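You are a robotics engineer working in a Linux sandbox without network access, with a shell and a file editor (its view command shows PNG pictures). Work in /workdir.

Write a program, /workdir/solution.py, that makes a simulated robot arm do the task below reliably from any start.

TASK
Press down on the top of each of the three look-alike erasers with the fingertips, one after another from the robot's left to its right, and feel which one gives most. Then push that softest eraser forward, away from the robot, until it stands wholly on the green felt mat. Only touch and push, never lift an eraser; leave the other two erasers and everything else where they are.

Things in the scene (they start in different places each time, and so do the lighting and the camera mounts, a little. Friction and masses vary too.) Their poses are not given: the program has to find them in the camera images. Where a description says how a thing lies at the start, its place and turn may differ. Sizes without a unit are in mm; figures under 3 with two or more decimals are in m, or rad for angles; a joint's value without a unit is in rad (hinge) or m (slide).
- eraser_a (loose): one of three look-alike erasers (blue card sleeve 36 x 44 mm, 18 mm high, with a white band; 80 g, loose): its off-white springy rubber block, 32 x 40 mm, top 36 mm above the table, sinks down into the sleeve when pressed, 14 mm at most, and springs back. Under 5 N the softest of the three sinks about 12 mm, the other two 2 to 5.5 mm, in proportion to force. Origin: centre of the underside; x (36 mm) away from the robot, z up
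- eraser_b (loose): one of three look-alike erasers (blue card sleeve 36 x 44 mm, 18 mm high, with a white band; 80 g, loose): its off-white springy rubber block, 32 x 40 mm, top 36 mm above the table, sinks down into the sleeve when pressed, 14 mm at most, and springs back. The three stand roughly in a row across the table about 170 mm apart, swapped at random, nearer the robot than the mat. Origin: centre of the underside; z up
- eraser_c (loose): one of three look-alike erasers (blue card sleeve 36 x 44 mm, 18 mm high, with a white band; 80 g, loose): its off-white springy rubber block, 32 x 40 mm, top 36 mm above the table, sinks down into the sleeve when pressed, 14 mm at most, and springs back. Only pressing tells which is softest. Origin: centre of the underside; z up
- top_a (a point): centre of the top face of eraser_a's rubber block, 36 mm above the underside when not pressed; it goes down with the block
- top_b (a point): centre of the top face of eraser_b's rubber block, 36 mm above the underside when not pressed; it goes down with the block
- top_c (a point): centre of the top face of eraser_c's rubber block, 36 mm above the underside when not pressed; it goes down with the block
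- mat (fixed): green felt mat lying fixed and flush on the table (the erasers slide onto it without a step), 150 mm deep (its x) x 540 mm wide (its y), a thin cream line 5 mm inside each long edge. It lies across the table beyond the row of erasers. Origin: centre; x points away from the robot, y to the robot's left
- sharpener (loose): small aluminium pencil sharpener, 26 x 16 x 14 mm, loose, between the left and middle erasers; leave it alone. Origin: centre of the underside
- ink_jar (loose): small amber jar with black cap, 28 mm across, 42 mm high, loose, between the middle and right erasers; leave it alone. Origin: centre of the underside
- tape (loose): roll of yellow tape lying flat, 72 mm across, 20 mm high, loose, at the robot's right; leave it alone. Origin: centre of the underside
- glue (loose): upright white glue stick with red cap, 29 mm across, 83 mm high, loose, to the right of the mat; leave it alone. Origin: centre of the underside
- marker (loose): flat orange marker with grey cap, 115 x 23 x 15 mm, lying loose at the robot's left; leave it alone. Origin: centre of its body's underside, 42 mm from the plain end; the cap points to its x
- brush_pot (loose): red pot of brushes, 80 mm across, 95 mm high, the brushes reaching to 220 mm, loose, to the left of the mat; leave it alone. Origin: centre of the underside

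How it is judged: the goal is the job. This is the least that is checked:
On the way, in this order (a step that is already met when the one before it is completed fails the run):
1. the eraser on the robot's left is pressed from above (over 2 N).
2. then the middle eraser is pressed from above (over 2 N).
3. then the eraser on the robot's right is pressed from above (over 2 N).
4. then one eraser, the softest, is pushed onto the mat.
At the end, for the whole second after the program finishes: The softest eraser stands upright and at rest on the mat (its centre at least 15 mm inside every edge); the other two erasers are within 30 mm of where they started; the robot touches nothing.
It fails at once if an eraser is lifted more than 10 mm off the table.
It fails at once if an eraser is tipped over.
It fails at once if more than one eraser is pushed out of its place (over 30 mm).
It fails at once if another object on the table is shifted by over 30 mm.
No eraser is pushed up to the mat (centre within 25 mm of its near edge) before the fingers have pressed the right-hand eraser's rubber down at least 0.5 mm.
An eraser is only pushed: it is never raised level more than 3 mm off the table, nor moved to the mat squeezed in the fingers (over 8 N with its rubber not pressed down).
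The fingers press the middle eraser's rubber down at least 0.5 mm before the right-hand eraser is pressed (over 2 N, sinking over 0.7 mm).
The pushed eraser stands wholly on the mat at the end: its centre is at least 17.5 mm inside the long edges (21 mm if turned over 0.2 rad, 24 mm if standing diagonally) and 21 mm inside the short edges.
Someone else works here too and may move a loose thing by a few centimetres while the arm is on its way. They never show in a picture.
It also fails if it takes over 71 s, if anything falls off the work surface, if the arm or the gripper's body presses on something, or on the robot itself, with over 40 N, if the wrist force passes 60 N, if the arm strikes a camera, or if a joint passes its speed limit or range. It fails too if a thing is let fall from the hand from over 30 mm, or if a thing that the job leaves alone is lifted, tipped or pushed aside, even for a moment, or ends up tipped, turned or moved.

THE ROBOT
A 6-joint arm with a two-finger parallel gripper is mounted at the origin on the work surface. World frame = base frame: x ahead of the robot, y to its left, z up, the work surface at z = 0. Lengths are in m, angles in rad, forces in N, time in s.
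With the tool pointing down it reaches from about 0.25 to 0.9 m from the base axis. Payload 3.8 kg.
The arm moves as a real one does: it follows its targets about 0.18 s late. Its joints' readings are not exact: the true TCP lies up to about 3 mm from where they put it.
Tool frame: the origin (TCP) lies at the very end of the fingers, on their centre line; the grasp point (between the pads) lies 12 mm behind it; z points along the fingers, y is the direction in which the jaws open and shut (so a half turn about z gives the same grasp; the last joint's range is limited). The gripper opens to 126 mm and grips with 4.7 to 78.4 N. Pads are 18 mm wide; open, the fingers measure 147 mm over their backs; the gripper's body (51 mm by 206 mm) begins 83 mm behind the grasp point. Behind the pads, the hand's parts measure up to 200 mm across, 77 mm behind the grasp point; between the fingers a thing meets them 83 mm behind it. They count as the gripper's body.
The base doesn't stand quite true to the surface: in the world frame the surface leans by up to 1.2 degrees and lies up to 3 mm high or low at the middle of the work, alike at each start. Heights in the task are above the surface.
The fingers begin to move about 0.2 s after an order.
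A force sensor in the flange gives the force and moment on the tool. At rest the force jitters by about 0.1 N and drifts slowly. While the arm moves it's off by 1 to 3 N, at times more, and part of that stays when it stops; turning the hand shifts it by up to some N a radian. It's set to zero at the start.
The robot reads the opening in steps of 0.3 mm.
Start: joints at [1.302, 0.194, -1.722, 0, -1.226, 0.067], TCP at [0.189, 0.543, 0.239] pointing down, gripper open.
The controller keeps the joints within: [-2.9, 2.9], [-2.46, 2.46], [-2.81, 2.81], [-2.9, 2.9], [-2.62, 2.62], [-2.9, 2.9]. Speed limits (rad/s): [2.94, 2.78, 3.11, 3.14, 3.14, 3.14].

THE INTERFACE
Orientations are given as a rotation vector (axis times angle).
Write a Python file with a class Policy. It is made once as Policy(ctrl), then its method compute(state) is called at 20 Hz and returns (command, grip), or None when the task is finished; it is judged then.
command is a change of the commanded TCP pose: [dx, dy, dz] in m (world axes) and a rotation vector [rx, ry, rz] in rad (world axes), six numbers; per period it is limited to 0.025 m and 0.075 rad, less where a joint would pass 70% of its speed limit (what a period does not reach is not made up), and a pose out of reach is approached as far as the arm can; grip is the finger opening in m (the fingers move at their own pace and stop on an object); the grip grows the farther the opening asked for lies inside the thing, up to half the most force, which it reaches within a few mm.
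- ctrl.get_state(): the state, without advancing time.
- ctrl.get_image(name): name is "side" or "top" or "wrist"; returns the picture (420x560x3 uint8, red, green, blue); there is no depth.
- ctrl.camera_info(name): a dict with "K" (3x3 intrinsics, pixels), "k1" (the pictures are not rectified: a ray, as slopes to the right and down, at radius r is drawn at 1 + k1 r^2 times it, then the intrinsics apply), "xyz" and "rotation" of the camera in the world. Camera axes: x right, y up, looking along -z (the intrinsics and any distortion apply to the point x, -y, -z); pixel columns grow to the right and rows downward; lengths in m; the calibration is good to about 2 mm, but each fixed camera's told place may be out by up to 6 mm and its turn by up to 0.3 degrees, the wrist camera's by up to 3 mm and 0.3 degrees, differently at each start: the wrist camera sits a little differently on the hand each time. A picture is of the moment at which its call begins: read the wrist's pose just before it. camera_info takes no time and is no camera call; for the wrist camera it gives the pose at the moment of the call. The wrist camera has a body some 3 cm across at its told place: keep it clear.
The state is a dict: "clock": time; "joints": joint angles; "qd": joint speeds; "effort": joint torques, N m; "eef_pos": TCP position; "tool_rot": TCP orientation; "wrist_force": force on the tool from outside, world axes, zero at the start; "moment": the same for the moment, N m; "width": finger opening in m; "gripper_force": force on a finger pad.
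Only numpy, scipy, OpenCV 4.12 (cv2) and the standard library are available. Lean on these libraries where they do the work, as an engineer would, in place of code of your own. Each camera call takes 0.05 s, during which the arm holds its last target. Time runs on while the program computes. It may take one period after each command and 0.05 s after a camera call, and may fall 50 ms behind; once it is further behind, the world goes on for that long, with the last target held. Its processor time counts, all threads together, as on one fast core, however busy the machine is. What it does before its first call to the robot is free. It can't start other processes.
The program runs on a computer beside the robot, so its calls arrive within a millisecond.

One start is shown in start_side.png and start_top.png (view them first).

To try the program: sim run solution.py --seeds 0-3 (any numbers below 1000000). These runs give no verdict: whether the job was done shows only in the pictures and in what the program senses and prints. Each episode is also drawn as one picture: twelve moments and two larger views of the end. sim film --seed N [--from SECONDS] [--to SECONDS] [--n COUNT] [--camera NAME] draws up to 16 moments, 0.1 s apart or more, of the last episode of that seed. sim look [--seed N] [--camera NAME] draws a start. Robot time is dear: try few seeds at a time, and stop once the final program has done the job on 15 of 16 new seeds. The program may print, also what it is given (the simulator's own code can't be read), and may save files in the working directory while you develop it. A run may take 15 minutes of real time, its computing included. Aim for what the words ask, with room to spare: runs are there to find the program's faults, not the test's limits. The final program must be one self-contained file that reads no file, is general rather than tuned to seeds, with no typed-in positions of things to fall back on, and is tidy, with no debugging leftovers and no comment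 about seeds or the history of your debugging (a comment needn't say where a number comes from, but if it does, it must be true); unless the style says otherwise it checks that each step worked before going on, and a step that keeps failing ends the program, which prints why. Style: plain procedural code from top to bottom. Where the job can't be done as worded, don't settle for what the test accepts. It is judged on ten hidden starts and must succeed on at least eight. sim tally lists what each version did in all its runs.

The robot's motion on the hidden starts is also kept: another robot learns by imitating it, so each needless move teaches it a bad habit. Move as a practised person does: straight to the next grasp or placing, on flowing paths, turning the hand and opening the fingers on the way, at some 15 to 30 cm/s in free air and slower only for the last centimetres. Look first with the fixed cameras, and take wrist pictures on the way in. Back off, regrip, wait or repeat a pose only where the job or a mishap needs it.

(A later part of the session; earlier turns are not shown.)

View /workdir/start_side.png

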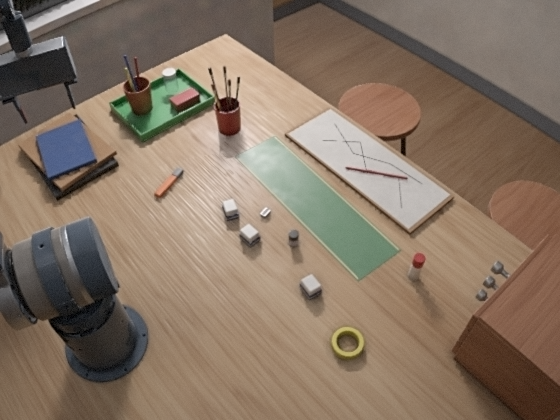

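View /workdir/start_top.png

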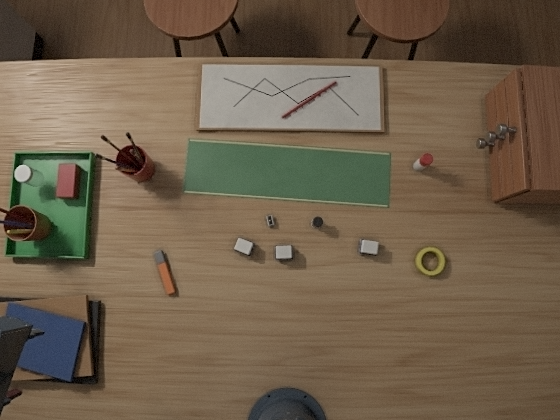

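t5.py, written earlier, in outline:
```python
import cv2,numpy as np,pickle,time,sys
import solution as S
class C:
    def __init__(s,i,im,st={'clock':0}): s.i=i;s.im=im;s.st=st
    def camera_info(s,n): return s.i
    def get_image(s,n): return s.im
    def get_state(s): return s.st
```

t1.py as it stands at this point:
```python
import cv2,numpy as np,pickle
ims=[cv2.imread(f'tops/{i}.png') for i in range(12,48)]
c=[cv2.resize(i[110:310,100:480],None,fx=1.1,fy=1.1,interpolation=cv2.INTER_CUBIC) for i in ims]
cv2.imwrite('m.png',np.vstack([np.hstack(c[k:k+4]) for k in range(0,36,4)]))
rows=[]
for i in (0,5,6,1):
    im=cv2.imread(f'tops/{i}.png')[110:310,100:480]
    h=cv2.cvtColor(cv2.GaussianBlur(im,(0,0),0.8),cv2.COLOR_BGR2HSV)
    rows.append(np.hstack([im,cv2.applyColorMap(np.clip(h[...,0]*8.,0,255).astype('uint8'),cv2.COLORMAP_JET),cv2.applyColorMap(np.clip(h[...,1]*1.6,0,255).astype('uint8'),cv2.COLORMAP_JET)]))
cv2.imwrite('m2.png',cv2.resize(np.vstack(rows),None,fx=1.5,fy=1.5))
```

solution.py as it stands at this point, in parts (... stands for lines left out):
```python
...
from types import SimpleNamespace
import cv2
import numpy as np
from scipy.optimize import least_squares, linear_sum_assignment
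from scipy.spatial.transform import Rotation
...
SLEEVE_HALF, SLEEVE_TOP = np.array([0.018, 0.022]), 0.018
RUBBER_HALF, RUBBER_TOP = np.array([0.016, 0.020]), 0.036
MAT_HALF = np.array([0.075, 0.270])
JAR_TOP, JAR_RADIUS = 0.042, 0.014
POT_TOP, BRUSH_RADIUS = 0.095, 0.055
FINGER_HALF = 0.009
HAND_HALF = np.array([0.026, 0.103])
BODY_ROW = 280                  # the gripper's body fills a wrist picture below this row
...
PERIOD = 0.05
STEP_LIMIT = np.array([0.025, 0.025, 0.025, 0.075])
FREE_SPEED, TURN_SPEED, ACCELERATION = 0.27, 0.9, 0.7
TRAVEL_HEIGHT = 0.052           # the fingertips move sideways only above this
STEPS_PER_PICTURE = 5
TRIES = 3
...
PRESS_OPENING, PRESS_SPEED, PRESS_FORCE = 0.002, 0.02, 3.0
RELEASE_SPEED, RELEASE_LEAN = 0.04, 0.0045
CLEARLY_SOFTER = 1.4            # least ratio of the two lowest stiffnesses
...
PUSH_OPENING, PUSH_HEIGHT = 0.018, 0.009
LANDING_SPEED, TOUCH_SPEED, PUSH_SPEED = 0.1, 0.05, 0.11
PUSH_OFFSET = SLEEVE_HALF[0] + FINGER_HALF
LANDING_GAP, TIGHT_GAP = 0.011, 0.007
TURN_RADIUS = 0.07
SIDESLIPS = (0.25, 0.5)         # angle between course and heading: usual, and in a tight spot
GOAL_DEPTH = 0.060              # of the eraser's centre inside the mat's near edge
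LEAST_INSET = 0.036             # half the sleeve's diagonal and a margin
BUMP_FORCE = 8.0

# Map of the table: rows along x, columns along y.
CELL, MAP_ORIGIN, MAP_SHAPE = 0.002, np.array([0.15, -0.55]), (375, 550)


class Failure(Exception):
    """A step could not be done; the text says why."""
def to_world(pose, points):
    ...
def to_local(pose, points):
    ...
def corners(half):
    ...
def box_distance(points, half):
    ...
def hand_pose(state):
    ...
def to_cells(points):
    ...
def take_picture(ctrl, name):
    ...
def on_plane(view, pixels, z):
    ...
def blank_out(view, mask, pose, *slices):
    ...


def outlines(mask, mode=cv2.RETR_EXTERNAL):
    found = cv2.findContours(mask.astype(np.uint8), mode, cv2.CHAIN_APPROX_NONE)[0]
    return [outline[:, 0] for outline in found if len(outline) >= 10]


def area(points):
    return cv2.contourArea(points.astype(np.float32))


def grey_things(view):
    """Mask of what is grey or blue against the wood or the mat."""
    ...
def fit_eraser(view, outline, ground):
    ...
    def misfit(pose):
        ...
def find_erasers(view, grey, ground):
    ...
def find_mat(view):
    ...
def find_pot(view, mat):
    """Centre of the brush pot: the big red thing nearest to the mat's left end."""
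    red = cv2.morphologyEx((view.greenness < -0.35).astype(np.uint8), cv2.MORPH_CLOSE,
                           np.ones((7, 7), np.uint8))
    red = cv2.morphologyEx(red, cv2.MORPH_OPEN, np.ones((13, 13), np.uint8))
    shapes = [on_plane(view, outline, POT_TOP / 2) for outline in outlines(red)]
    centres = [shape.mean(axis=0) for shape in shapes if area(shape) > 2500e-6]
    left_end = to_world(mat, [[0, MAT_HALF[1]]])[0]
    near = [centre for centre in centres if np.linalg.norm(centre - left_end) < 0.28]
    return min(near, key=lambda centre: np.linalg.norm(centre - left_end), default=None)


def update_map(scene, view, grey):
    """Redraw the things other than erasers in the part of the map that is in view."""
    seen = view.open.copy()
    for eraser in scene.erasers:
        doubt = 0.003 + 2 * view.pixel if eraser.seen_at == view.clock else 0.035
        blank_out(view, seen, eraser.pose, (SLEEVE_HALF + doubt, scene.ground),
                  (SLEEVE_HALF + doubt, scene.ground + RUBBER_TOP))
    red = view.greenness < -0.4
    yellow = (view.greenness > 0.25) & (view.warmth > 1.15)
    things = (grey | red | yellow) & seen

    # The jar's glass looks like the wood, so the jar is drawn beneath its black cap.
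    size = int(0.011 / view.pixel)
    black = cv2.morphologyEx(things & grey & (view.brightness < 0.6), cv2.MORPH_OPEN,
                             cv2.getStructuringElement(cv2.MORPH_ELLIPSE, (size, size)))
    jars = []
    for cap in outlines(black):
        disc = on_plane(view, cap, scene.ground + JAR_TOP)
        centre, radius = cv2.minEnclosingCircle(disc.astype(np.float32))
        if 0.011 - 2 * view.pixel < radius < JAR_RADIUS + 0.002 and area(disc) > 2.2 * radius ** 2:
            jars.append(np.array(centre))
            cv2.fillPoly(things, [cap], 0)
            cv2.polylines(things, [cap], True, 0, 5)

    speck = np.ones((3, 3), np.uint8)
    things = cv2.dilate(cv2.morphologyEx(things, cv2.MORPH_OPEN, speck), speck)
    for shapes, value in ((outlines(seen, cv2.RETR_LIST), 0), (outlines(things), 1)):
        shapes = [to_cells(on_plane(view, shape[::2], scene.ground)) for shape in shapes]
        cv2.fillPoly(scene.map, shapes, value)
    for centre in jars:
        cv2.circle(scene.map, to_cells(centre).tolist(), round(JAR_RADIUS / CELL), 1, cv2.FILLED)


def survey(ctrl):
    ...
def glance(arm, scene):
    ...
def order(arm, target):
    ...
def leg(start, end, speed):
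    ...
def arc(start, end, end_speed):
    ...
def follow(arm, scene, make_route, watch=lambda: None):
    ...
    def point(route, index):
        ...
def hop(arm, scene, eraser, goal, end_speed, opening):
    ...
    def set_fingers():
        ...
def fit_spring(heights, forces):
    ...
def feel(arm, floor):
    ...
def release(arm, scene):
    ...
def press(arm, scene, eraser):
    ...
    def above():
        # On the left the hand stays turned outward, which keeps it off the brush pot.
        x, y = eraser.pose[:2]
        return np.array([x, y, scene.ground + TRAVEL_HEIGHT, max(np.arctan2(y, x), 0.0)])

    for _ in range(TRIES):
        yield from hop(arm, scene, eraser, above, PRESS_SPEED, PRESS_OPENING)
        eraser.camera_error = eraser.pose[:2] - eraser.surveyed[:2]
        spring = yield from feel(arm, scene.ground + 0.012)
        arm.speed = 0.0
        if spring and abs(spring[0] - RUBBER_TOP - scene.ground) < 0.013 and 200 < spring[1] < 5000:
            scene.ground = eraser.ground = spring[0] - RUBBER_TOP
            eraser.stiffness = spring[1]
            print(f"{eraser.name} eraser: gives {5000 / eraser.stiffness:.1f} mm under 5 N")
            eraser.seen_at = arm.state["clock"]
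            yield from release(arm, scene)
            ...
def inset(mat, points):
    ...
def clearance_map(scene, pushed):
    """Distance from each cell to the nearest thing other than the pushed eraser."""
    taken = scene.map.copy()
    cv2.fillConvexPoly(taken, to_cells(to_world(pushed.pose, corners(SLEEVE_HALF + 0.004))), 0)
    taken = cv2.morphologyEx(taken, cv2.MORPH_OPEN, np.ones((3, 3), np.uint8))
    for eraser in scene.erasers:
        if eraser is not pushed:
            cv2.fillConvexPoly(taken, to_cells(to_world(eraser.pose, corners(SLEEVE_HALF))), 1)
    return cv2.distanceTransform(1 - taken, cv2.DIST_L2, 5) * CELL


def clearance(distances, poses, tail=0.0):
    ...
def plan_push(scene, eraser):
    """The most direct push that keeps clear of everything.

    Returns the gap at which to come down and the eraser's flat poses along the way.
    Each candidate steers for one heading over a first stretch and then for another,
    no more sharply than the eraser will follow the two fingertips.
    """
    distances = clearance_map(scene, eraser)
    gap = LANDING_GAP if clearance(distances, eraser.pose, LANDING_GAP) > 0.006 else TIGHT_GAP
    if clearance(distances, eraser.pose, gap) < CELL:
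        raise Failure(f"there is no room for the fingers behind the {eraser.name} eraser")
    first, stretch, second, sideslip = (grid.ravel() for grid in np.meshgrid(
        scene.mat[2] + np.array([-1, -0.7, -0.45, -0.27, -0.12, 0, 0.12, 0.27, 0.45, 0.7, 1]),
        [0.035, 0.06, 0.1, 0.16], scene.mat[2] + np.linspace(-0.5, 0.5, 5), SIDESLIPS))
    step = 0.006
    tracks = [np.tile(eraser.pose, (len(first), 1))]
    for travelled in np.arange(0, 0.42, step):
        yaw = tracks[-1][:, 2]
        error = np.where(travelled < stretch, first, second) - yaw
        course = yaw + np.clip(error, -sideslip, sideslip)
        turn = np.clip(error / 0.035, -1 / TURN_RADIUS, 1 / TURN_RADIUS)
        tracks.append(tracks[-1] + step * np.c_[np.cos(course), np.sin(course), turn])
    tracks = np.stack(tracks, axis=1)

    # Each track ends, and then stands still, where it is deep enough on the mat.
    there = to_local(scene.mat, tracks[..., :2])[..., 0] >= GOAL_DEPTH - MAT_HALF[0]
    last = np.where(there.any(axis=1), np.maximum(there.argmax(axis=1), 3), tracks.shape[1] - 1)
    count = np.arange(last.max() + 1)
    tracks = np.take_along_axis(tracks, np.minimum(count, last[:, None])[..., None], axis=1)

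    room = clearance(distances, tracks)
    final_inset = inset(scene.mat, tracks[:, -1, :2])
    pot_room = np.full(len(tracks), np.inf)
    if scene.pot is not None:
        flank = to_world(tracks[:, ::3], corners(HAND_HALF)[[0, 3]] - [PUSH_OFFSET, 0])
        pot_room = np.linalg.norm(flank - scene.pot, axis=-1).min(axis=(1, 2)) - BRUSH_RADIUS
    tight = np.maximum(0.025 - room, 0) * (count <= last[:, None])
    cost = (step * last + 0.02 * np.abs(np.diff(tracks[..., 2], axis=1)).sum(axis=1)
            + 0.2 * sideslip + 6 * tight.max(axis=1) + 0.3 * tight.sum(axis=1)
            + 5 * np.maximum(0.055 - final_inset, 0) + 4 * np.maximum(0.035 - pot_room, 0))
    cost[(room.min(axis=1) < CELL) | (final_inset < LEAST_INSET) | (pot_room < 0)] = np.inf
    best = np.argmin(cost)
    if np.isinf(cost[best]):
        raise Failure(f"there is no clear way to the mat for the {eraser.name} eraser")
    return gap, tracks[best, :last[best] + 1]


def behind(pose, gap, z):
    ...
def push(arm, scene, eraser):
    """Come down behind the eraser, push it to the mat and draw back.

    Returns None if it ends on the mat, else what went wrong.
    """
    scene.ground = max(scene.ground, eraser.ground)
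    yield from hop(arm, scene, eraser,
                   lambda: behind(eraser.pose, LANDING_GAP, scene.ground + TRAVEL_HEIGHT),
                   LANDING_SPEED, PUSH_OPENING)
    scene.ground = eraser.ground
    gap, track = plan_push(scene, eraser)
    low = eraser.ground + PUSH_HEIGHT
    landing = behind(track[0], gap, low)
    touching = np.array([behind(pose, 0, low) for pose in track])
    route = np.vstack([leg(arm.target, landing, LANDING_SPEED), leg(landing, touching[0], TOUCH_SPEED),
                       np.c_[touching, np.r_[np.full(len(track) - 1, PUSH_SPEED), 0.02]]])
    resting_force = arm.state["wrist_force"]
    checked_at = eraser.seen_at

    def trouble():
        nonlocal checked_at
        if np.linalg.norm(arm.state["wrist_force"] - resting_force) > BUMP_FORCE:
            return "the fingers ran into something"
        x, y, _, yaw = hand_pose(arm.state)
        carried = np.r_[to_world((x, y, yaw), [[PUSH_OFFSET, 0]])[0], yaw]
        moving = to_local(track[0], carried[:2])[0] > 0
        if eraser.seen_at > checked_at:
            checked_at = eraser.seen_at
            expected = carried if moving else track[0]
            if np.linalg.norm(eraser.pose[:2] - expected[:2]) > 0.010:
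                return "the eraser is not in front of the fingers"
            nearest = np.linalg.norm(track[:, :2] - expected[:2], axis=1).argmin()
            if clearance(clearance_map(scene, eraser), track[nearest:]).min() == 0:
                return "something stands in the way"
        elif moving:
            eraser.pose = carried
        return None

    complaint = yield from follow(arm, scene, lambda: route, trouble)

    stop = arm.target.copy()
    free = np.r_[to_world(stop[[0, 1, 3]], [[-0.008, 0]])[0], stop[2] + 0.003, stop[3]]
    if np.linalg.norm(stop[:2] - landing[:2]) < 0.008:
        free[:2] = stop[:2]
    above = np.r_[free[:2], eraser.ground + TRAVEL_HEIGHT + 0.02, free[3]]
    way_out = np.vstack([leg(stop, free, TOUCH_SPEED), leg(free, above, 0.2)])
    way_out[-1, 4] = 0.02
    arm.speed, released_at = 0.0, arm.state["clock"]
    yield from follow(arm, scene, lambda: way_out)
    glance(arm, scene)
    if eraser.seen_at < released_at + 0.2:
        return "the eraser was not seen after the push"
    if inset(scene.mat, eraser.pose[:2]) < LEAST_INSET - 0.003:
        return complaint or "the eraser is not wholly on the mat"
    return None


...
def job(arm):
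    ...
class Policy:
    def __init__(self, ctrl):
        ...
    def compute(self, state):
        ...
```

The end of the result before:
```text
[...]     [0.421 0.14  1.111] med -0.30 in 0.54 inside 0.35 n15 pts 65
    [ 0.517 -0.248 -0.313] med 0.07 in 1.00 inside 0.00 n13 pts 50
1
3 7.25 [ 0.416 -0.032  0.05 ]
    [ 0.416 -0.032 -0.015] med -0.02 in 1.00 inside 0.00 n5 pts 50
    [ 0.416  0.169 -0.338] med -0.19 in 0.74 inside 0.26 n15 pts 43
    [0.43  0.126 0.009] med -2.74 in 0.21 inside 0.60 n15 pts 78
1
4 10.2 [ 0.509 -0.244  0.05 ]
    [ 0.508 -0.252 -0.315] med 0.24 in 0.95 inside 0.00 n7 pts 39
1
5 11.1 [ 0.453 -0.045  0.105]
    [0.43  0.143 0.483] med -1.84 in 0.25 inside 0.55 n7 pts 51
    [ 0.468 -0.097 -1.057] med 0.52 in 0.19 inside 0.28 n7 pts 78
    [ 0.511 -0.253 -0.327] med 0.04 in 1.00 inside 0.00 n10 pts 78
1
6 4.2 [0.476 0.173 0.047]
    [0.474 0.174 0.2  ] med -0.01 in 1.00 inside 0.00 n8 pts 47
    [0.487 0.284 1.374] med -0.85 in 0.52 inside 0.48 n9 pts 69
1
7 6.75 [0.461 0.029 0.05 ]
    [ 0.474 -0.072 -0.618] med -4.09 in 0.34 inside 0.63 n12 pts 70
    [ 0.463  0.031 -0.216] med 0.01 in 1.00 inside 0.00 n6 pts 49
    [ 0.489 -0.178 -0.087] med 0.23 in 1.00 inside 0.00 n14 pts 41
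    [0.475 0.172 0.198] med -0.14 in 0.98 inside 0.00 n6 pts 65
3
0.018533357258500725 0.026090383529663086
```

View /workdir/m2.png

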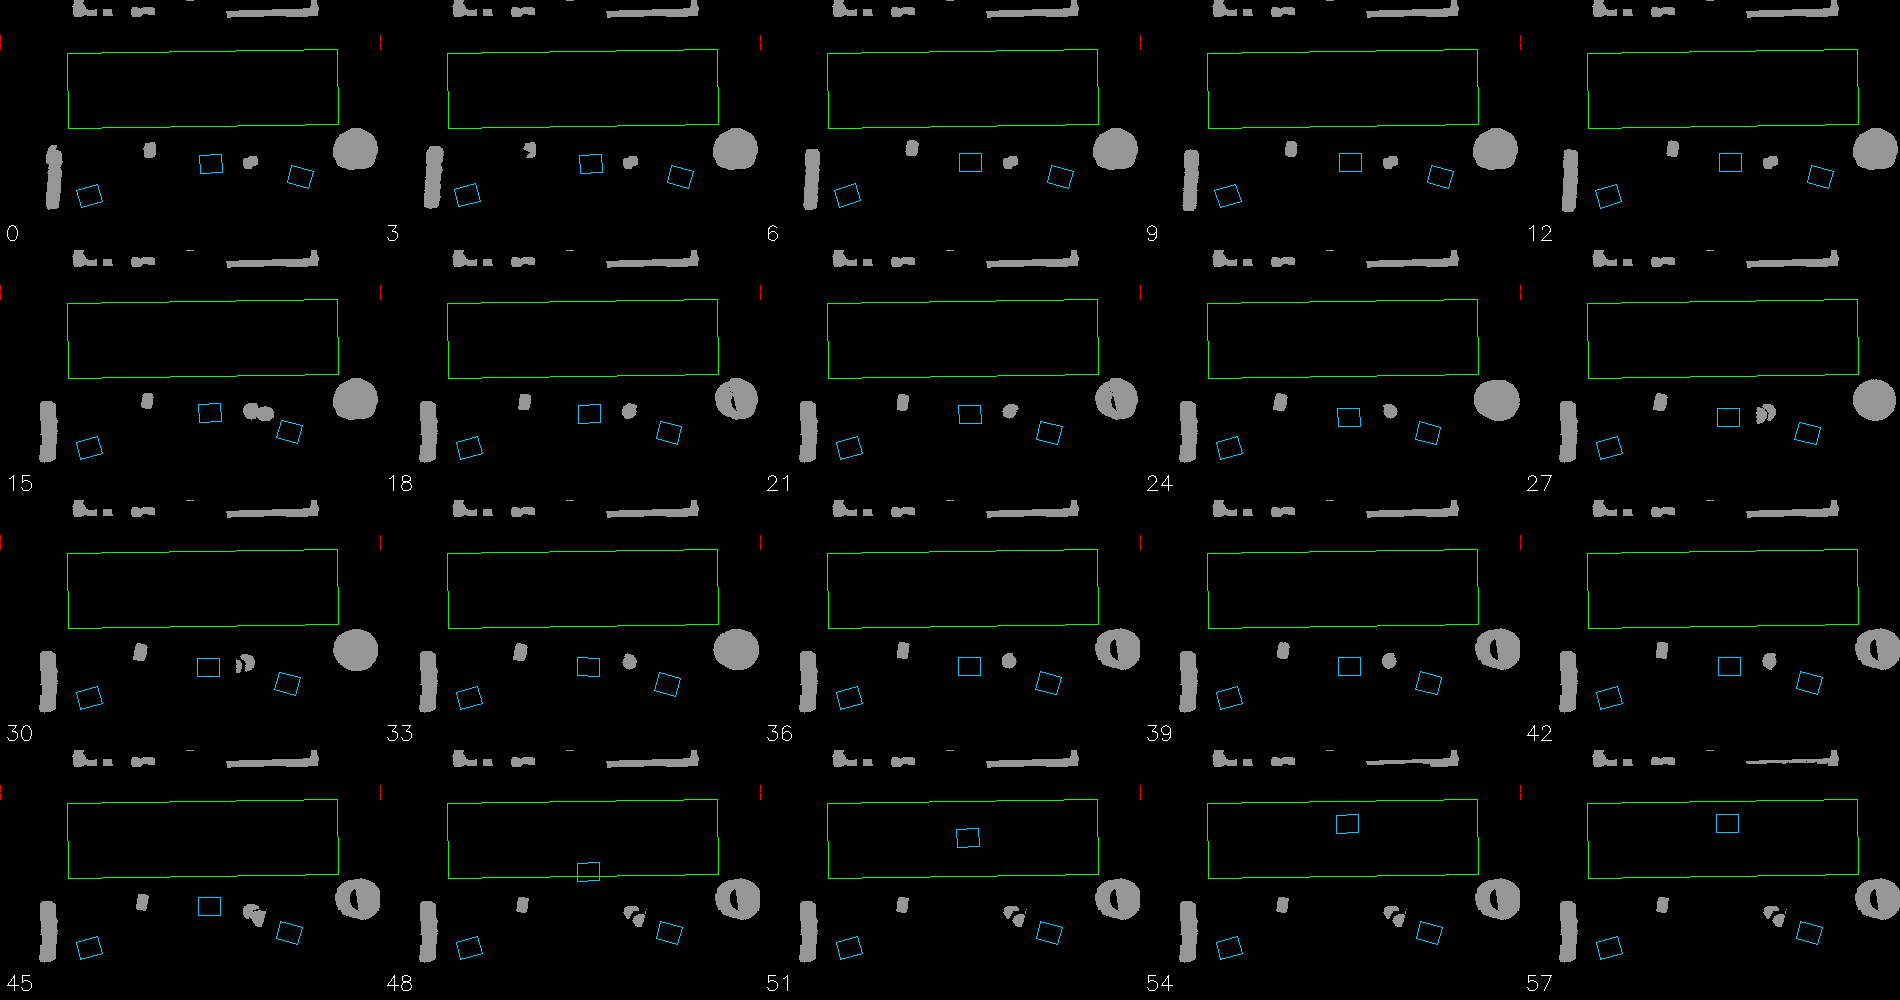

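```bash
cd /workdir; for w in 0 2; do cat solution.py devtail.py > dev$w.py; cat >> dev$w.py <<E
_push = push
def push(arm, scene, e): return _push(arm, scene, scene.erasers[$w])
E
done; sim run dev2.py --seeds 36; sim run dev0.py --seeds 29; sim run dev0.py --seeds 24;  sim run dev0.py --seeds 11; python3 an.py 3 4 5 6
```

View /workdir/m.png

```text
seed 36: ran (15.35 s)
  peaks (forces smoothed over 0.04 s; joint_speed as a share of its limit): {'wrist_N': 9.32, 'joint_speed': 0.32}
  printed:
    left eraser: gives 15.2 mm under 5 N
    middle eraser: gives 5.6 mm under 5 N
    right eraser: gives 2.9 mm under 5 N
    the left eraser is the softest and stands with its centre -48 mm inside the mat
    log 3 end 14.0
seed 36 drawn, picture: /workdir/pics/film_8_36.png
1 run
seed 29: ran (15.2 s)
  peaks (forces smoothed over 0.04 s; joint_speed as a share of its limit): {'wrist_N': 10.0, 'joint_speed': 0.23}
  printed:
    left eraser: gives 12.9 mm under 5 N
    middle eraser: gives 5.2 mm under 5 N
    right eraser: gives 2.8 mm under 5 N
    the left eraser is the softest and stands with its centre 60 mm inside the mat
    log 4 end 13.85
seed 29 drawn, picture: /workdir/pics/film_9_29.png
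1 run
seed 24: ran (17.15 s)
  peaks (forces smoothed over 0.04 s; joint_speed as a share of its limit): {'wrist_N': 9.34, 'joint_speed': 0.33}; upsets: ['eraser_a was moved 35 mm at 1.3 s']
  printed:
    left eraser: gives 2.8 mm under 5 N
    middle eraser: gives 12.8 mm under 5 N
    right eraser: gives 4.9 mm under 5 N
    the middle eraser is the softest and stands with its centre -67 mm inside the mat
    log 5 end 15.8
seed 24 drawn, picture: /workdir/pics/film_10_24.png
1 run
seed 11: ran (16.35 s)
  peaks (forces smoothed over 0.04 s; joint_speed as a share of its limit): {'wrist_N': 9.07, 'joint_speed': 0.22}
  printed:
    left eraser: gives 11.8 mm under 5 N
    middle eraser: gives 6.2 mm under 5 N
    right eraser: gives 2.9 mm under 5 N
    the left eraser is the softest and stands with its centre 61 mm inside the mat
    log 6 end 15.0
seed 11 drawn, picture: /workdir/pics/film_11_11.png
1 run
run 3 max dt 0.1 n late 0
  spring xy [508.8 150.4] top 40.1 k 0.33 depth 13.5 n 31
  spring xy [494.4   4.9] top 40.2 k 0.90 depth 6.5 n 28
  spring xy [ 462.6 -142.4] top 40.7 k 1.75 depth 4.7 n 26
  e 0 1.1:(510,153,-0.17) 1.4:(510,152,-0.21) 1.8:(509,151,-0.21) 2.0:(509,150,-0.18) 2.4:(508,149,-0.19) 4.8:(507,149,-0.17) 5.0:(508,148,-0.19) 5.3:(507,147,-0.17)
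  e 1 1.8:(496,6,0.07) 2.0:(495,5,0.10) 2.4:(493,3,0.09) 5.0:(494,4,0.08) 5.3:(494,4,0.07) 7.2:(493,3,0.08) 7.5:(492,3,0.07) 7.8:(493,2,0.07) 8.2:(492,2,0.08) 9.9:(492,1,0.07) 10.2:(492,1,0.08) 10.6:(492,1,0.07) 10.8:(491,2,0.09) 11.2:(491,3,0.07)
  e 2 5.3:(463,-143,0.32) 7.8:(462,-143,0.33) 8.2:(462,-143,0.31) 9.9:(462,-144,0.30) 10.2:(461,-144,0.31) 10.6:(461,-144,0.31) 10.8:(461,-143,0.29) 11.2:(461,-143,0.30) 11.4:(461,-143,0.31) 11.8:(478,-148,0.08) 12.1:(494,-157,-0.18) 12.3:(512,-168,-0.41) 12.7:(543,-178,-0.35) 12.9:(573,-187,-0.30) 13.4:(611,-198,-0.27) 13.8:(612,-198,-0.28) 14.0:(612,-198,-0.28)
  plan [0.461, -0.144, 0.311] [0.61, -0.2, -0.276]
  rel 10.2:z41(-1,-2,0.30) 10.6:z72(6,5,0.18) 10.8:z59(34,3,0.00) 11.2:z26(37,1,-0.01) 11.4:z13(34,0,0.02) 11.8:z14(29,1,-0.00) 12.1:z14(28,2,0.01) 12.3:z14(28,1,-0.00) 12.7:z14(28,1,0.00) 12.9:z15(28,1,-0.00) 13.4:z15(29,1,0.01) 13.8:z31(38,2,-0.00) 14.0:z69(37,2,-0.00)
run 4 max dt 0.1 n late 0
  spring xy [488.8 132. ] top 38.8 k 0.39 depth 10.2 n 29
  spring xy [438.8 -15.3] top 39.4 k 0.97 depth 7.0 n 28
  spring xy [ 423.6 -131. ] top 40.1 k 1.80 depth 5.0 n 26
  e 0 1.1:(492,131,0.04) 1.4:(491,131,0.05) 1.8:(490,130,0.04) 2.0:(490,130,0.07) 2.4:(488,132,0.05) 4.7:(486,132,0.09) 5.0:(487,131,0.07) 5.2:(487,131,0.07) 10.7:(487,136,0.10) 11.0:(488,136,0.08) 11.4:(489,133,0.08) 11.8:(489,133,0.08) 12.1:(488,134,0.08) 12.3:(520,136,0.08) 12.7:(552,137,0.08) 12.9:(584,139,0.09) 13.3:(605,141,0.08) 13.6:(606,141,0.08) 13.8:(606,141,0.07)
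  e 1 5.2:(439,-16,-0.07) 7.2:(438,-14,-0.04) 7.5:(437,-14,-0.04) 7.8:(437,-16,-0.08) 8.1:(437,-16,-0.06) 10.4:(438,-11,-0.04) 10.7:(438,-12,-0.05) 11.0:(440,-11,-0.10) 11.4:(440,-13,-0.06)
  e 2 5.2:(422,-132,0.04) 7.5:(424,-130,0.04) 7.8:(424,-132,0.03) 8.1:(423,-131,0.07) 9.8:(422,-131,0.05) 10.1:(421,-130,0.03) 10.4:(422,-128,0.06) 10.7:(424,-127,0.01) 11.0:(425,-127,0.02)
  plan [0.488, 0.136, 0.082] [0.608, 0.145, 0.077]
  rel 10.7:z101(0,15,-0.07) 11.0:z102(-7,-65,-0.15) 11.4:z57(38,-1,-0.01) 11.8:z27(32,-3,-0.00) 12.1:z11(30,-4,-0.00) 12.3:z13(25,-5,-0.00) 12.7:z13(25,-5,0.00) 12.9:z13(25,-5,0.01) 13.3:z13(26,-5,0.00) 13.6:z29(34,-3,0.00) 13.8:z67(34,-3,0.00)
run 5 max dt 0.1 n late 0
  spring xy [395.8 136. ] top 37.4 k 1.76 depth 4.7 n 25
  spring xy [490.4  -9.5] top 40.2 k 0.39 depth 11.2 n 30
  spring xy [ 429.7 -164.7] top 40.6 k 1.02 depth 6.7 n 28
  e 0 1.1:(427,152,-0.25) 1.4:(395,137,-0.27) 1.8:(395,136,-0.25) 2.0:(395,135,-0.23) 3.8:(395,135,-0.24) 4.0:(394,134,-0.25) 4.3:(395,134,-0.25) 4.7:(394,132,-0.24) 11.1:(396,130,-0.23) 11.4:(396,131,-0.23) 11.8:(397,132,-0.25) 12.1:(397,132,-0.25) 12.3:(396,132,-0.24) 12.7:(411,138,-0.05) 12.9:(428,149,0.21) 13.2:(441,163,0.47) 13.6:(460,171,0.48) 13.8:(491,181,0.35) 14.2:(523,189,0.30) 14.4:(555,197,0.26) 14.8:(587,205,0.26) 15.2:(625,215,0.26) 15.6:(626,215,0.25) 15.8:(626,215,0.26)
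  e 1 1.8:(491,-8,-0.07) 2.0:(491,-10,-0.05) 3.8:(491,-9,-0.05) 4.0:(491,-9,-0.04) 4.3:(490,-9,-0.04) 4.7:(490,-10,-0.03) 5.0:(489,-11,-0.04) 7.2:(489,-12,-0.04) 7.5:(490,-12,-0.04) 7.8:(490,-12,-0.04) 8.1:(489,-13,-0.04) 10.5:(490,-13,-0.04) 10.8:(490,-12,-0.05) 11.1:(491,-11,-0.04) 11.4:(492,-10,-0.03) 11.8:(494,-11,-0.05) 12.7:(493,-11,-0.02) 12.9:(492,-10,-0.06)
  e 2 4.7:(429,-165,0.21) 7.5:(430,-165,0.22) 7.8:(430,-165,0.20) 8.1:(429,-166,0.21) 9.8:(429,-166,0.21) 10.2:(428,-166,0.21) 10.5:(429,-165,0.23) 10.8:(430,-164,0.20)
  plan [0.396, 0.131, -0.233] [0.623, 0.213, 0.255]
  rel 11.1:z105(101,-12,0.11) 11.4:z96(14,40,-0.03) 11.8:z60(33,1,-0.02) 12.1:z25(37,1,-0.02) 12.3:z10(36,1,-0.02) 12.7:z11(30,-0,-0.02) 12.9:z10(30,-0,-0.03) 13.2:z10(31,-0,-0.03) 13.6:z11(30,0,-0.01) 13.8:z11(30,0,-0.00) 14.2:z11(30,0,0.01) 14.4:z11(30,0,-0.00) 14.8:z11(30,0,0.00) 15.2:z11(31,0,0.00) 15.6:z27(40,2,-0.00) 15.8:z66(39,2,0.00)
run 6 max dt 0.1 n late 0
  spring xy [477.6 201.2] top 36.6 k 0.42 depth 9.0 n 30
  spring xy [451.3 -46.5] top 40.4 k 0.81 depth 7.2 n 25
  spring xy [ 482.8 -236.9] top 41.8 k 1.75 depth 4.5 n 25
  e 0 1.1:(478,200,-0.05) 1.4:(478,200,-0.06) 1.8:(477,200,-0.04) 2.0:(477,200,-0.04) 4.3:(474,202,-0.04) 4.7:(474,199,-0.07) 5.0:(474,198,-0.03) 11.7:(474,202,-0.00) 12.2:(475,202,-0.03) 12.5:(475,202,-0.04) 12.8:(475,202,-0.03) 13.1:(493,199,-0.10) 13.4:(524,191,-0.17) 13.7:(556,181,-0.25) 14.0:(587,170,-0.31) 14.4:(620,158,-0.33) 14.8:(620,158,-0.35) 15.0:(621,158,-0.34)
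  e 1 5.0:(450,-48,-0.07) 5.2:(451,-47,-0.07) 7.0:(451,-44,-0.08) 7.3:(450,-44,-0.07) 7.7:(451,-46,-0.10) 8.0:(451,-48,-0.05) 10.8:(451,-43,-0.06) 11.4:(452,-41,-0.09) 11.7:(452,-39,-0.08)
  e 2 5.2:(483,-242,-0.40) 7.0:(483,-236,-0.39) 7.3:(483,-237,-0.41) 7.7:(483,-239,-0.41) 8.0:(483,-239,-0.39) 8.2:(482,-237,-0.38) 9.8:(481,-235,-0.38) 10.2:(480,-235,-0.39) 10.5:(480,-234,-0.40) 10.8:(481,-233,-0.40) 11.1:(482,-233,-0.42)
  plan [0.474, 0.202, -0.004] [0.623, 0.157, -0.334]
  rel 11.4:z105(-6,-72,-0.07) 11.7:z100(24,92,0.03) 12.2:z58(37,3,-0.03) 12.5:z27(36,-0,-0.04) 12.8:z9(38,0,-0.03) 13.1:z11(25,-1,-0.01) 13.4:z11(25,-1,0.00) 13.7:z11(25,-1,0.01) 14.0:z11(25,-1,0.01) 14.4:z11(25,-1,0.01) 14.8:z27(31,3,-0.01) 15.0:z65(33,0,-0.00)
```

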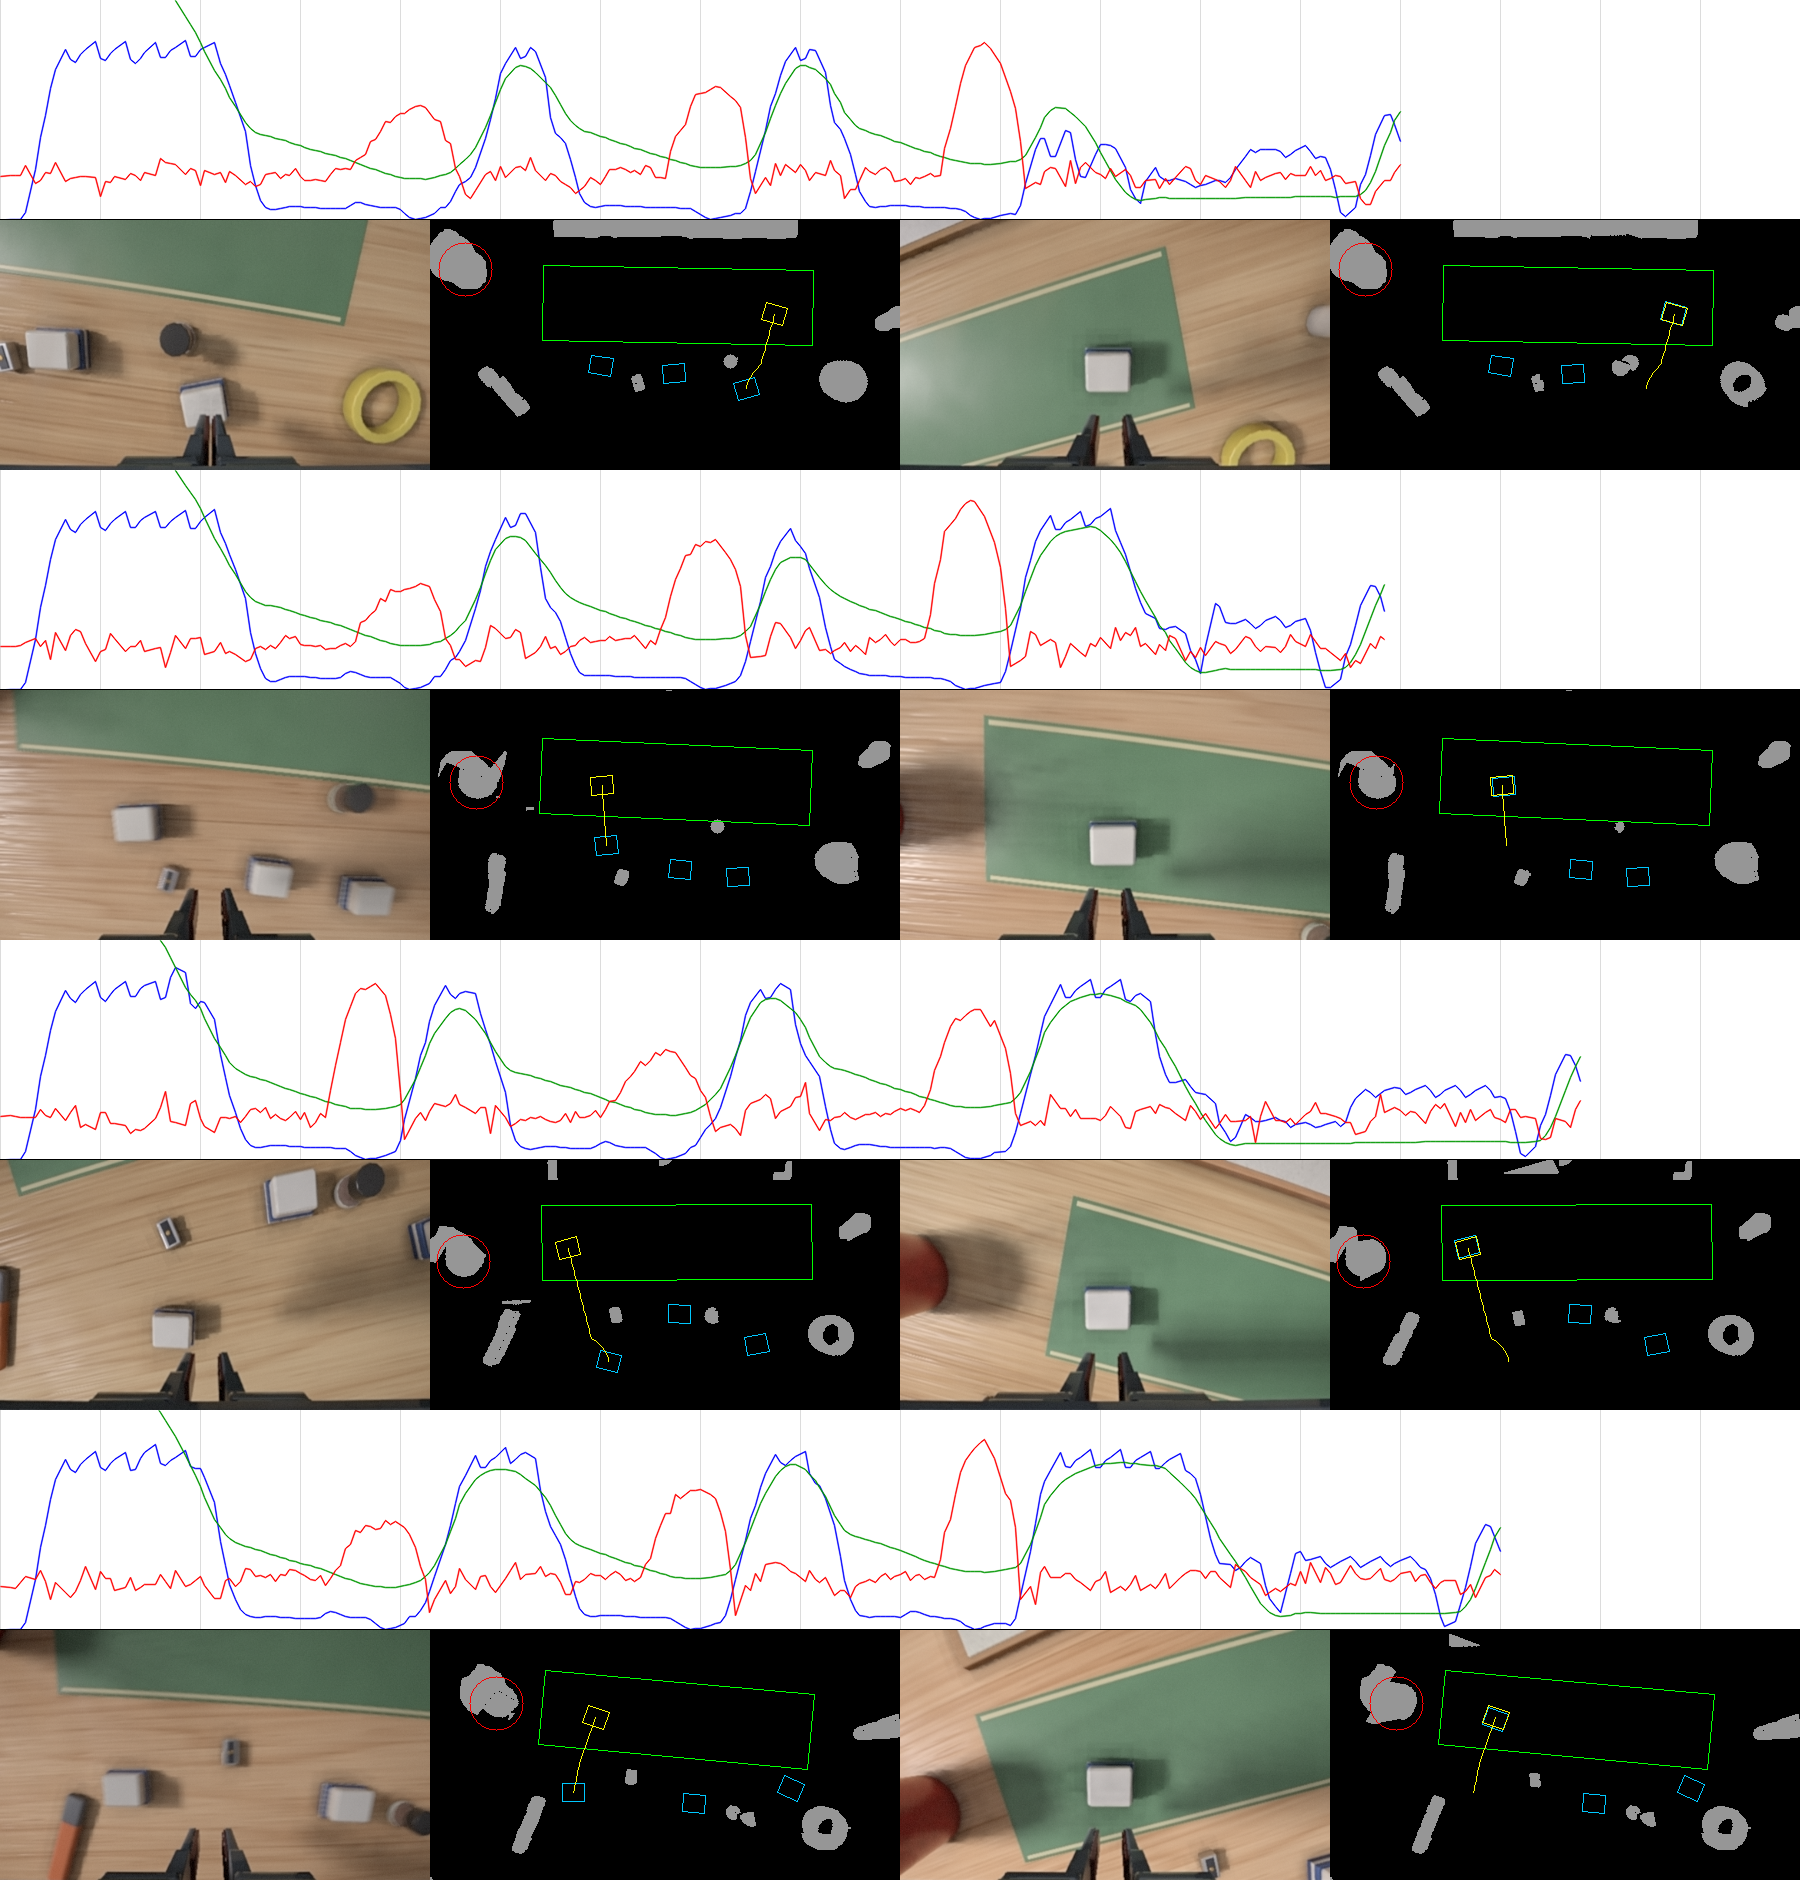

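```bash
cd /workdir; python3 - <<'E'
s=open('solution.py').read()
def rep(a,b):
    global s
    assert s.count(a)==1,(s.count(a),a); s=s.replace(a,b)
rep("""    scene.ground = eraser.ground
    gap, track""","""    scene.ground = eraser.ground
    glance(arm, scene)          # sharper than the pictures taken at full speed
    if inset(scene.mat, eraser.pose[:2]) >= LEAST_INSET:
        return None
    gap, track""")
rep("cv2.MORPH_OPEN, np.ones((3, 3), np.uint8))\n    for eraser","cv2.MORPH_OPEN, disc(5))\n    for eraser")
rep("""cv2.MORPH_OPEN,
                             cv2.getStructuringElement(cv2.MORPH_ELLIPSE, (size, size)))""","cv2.MORPH_OPEN, disc(size))")
rep("""        disc = on_plane(view, cap, scene.ground + JAR_TOP)
        centre, radius = cv2.minEnclosingCircle(disc.astype""","""        rim = on_plane(view, cap, scene.ground + JAR_TOP)
        centre, radius = cv2.minEnclosingCircle(rim.astype""")
rep("area(disc)","area(rim)")
rep("def area(points)","def disc(size):\n    return cv2.getStructuringElement(cv2.MORPH_ELLIPSE, (size, size))\n\n\ndef area(points)")
rep("np.maximum(0.025 - room, 0)","np.maximum(GOOD_ROOM - room, 0)")
rep("step * last + 0.02 *","step * last + 0.03 *")
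rep("BUMP_FORCE = 8.0\n","GOOD_ROOM = 0.02                # to pass other things by, where possible\nBUMP_FORCE = 8.0\n")
open('solution.py','w').write(s)
E
cat > t9.py <<'E'
from t5 import *
import copy
rng=np.random.default_rng(0); res=[]; blocked=0;n=0; rooms=[]
for i in range(48):
    sc=S.survey(C(info,cv2.imread(f'tops/{i}.png')[...,::-1].copy()))
    e=sc.erasers[0]; x,y=e.pose[:2]; hp=np.array([x,y,np.arctan2(y,x)])
    lp=S.to_local(hp,sc.pot); body=S.box_distance(lp,S.HAND_HALF); cam=np.linalg.norm(lp-[.071,0])-.02
    tr=S.plan_push(sc,e)[1]; pb=min(S.box_distance(S.to_local(p,sc.pot)+[.027,0],S.HAND_HALF) for p in tr)
    res.append((body,cam,pb))
    for e in sc.erasers:
        p0=e.pose
        for k in range(3):
            a=rng.uniform(0,6.28); e.pose=p0+np.r_[rng.uniform(.02,.04)*np.array([np.cos(a),np.sin(a)]),0]
            n+=1
            try: t=S.plan_push(sc,e)[1]; rooms.append(S.clearance(S.clearance_map(sc,e),t).min())
            except S.Failure as f: blocked+=1; print(i,f)
        e.pose=p0
print('pot-centre distance: press body, press camera, push body\n',np.sort(np.array(res),axis=0)[:4].round(3)); print(blocked,n,np.mean(np.array(rooms)<.006))
E
python3 t9.py
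```

```text
0 there is no clear way to the mat for the left eraser
4 there is no clear way to the mat for the right eraser
13 there is no room for the fingers behind the right eraser
17 there is no clear way to the mat for the middle eraser
17 there is no room for the fingers behind the right eraser
22 there is no clear way to the mat for the middle eraser
22 there is no clear way to the mat for the middle eraser
29 there is no room for the fingers behind the left eraser
36 there is no clear way to the mat for the right eraser
38 there is no clear way to the mat for the left eraser
41 there is no clear way to the mat for the right eraser
pot-centre distance: press body, press camera, push body
 [[0.153 0.124 0.089]
 [0.168 0.131 0.09 ]
 [0.17  0.141 0.091]
 [0.17  0.145 0.094]]
11 432 0.047505938242280284
```

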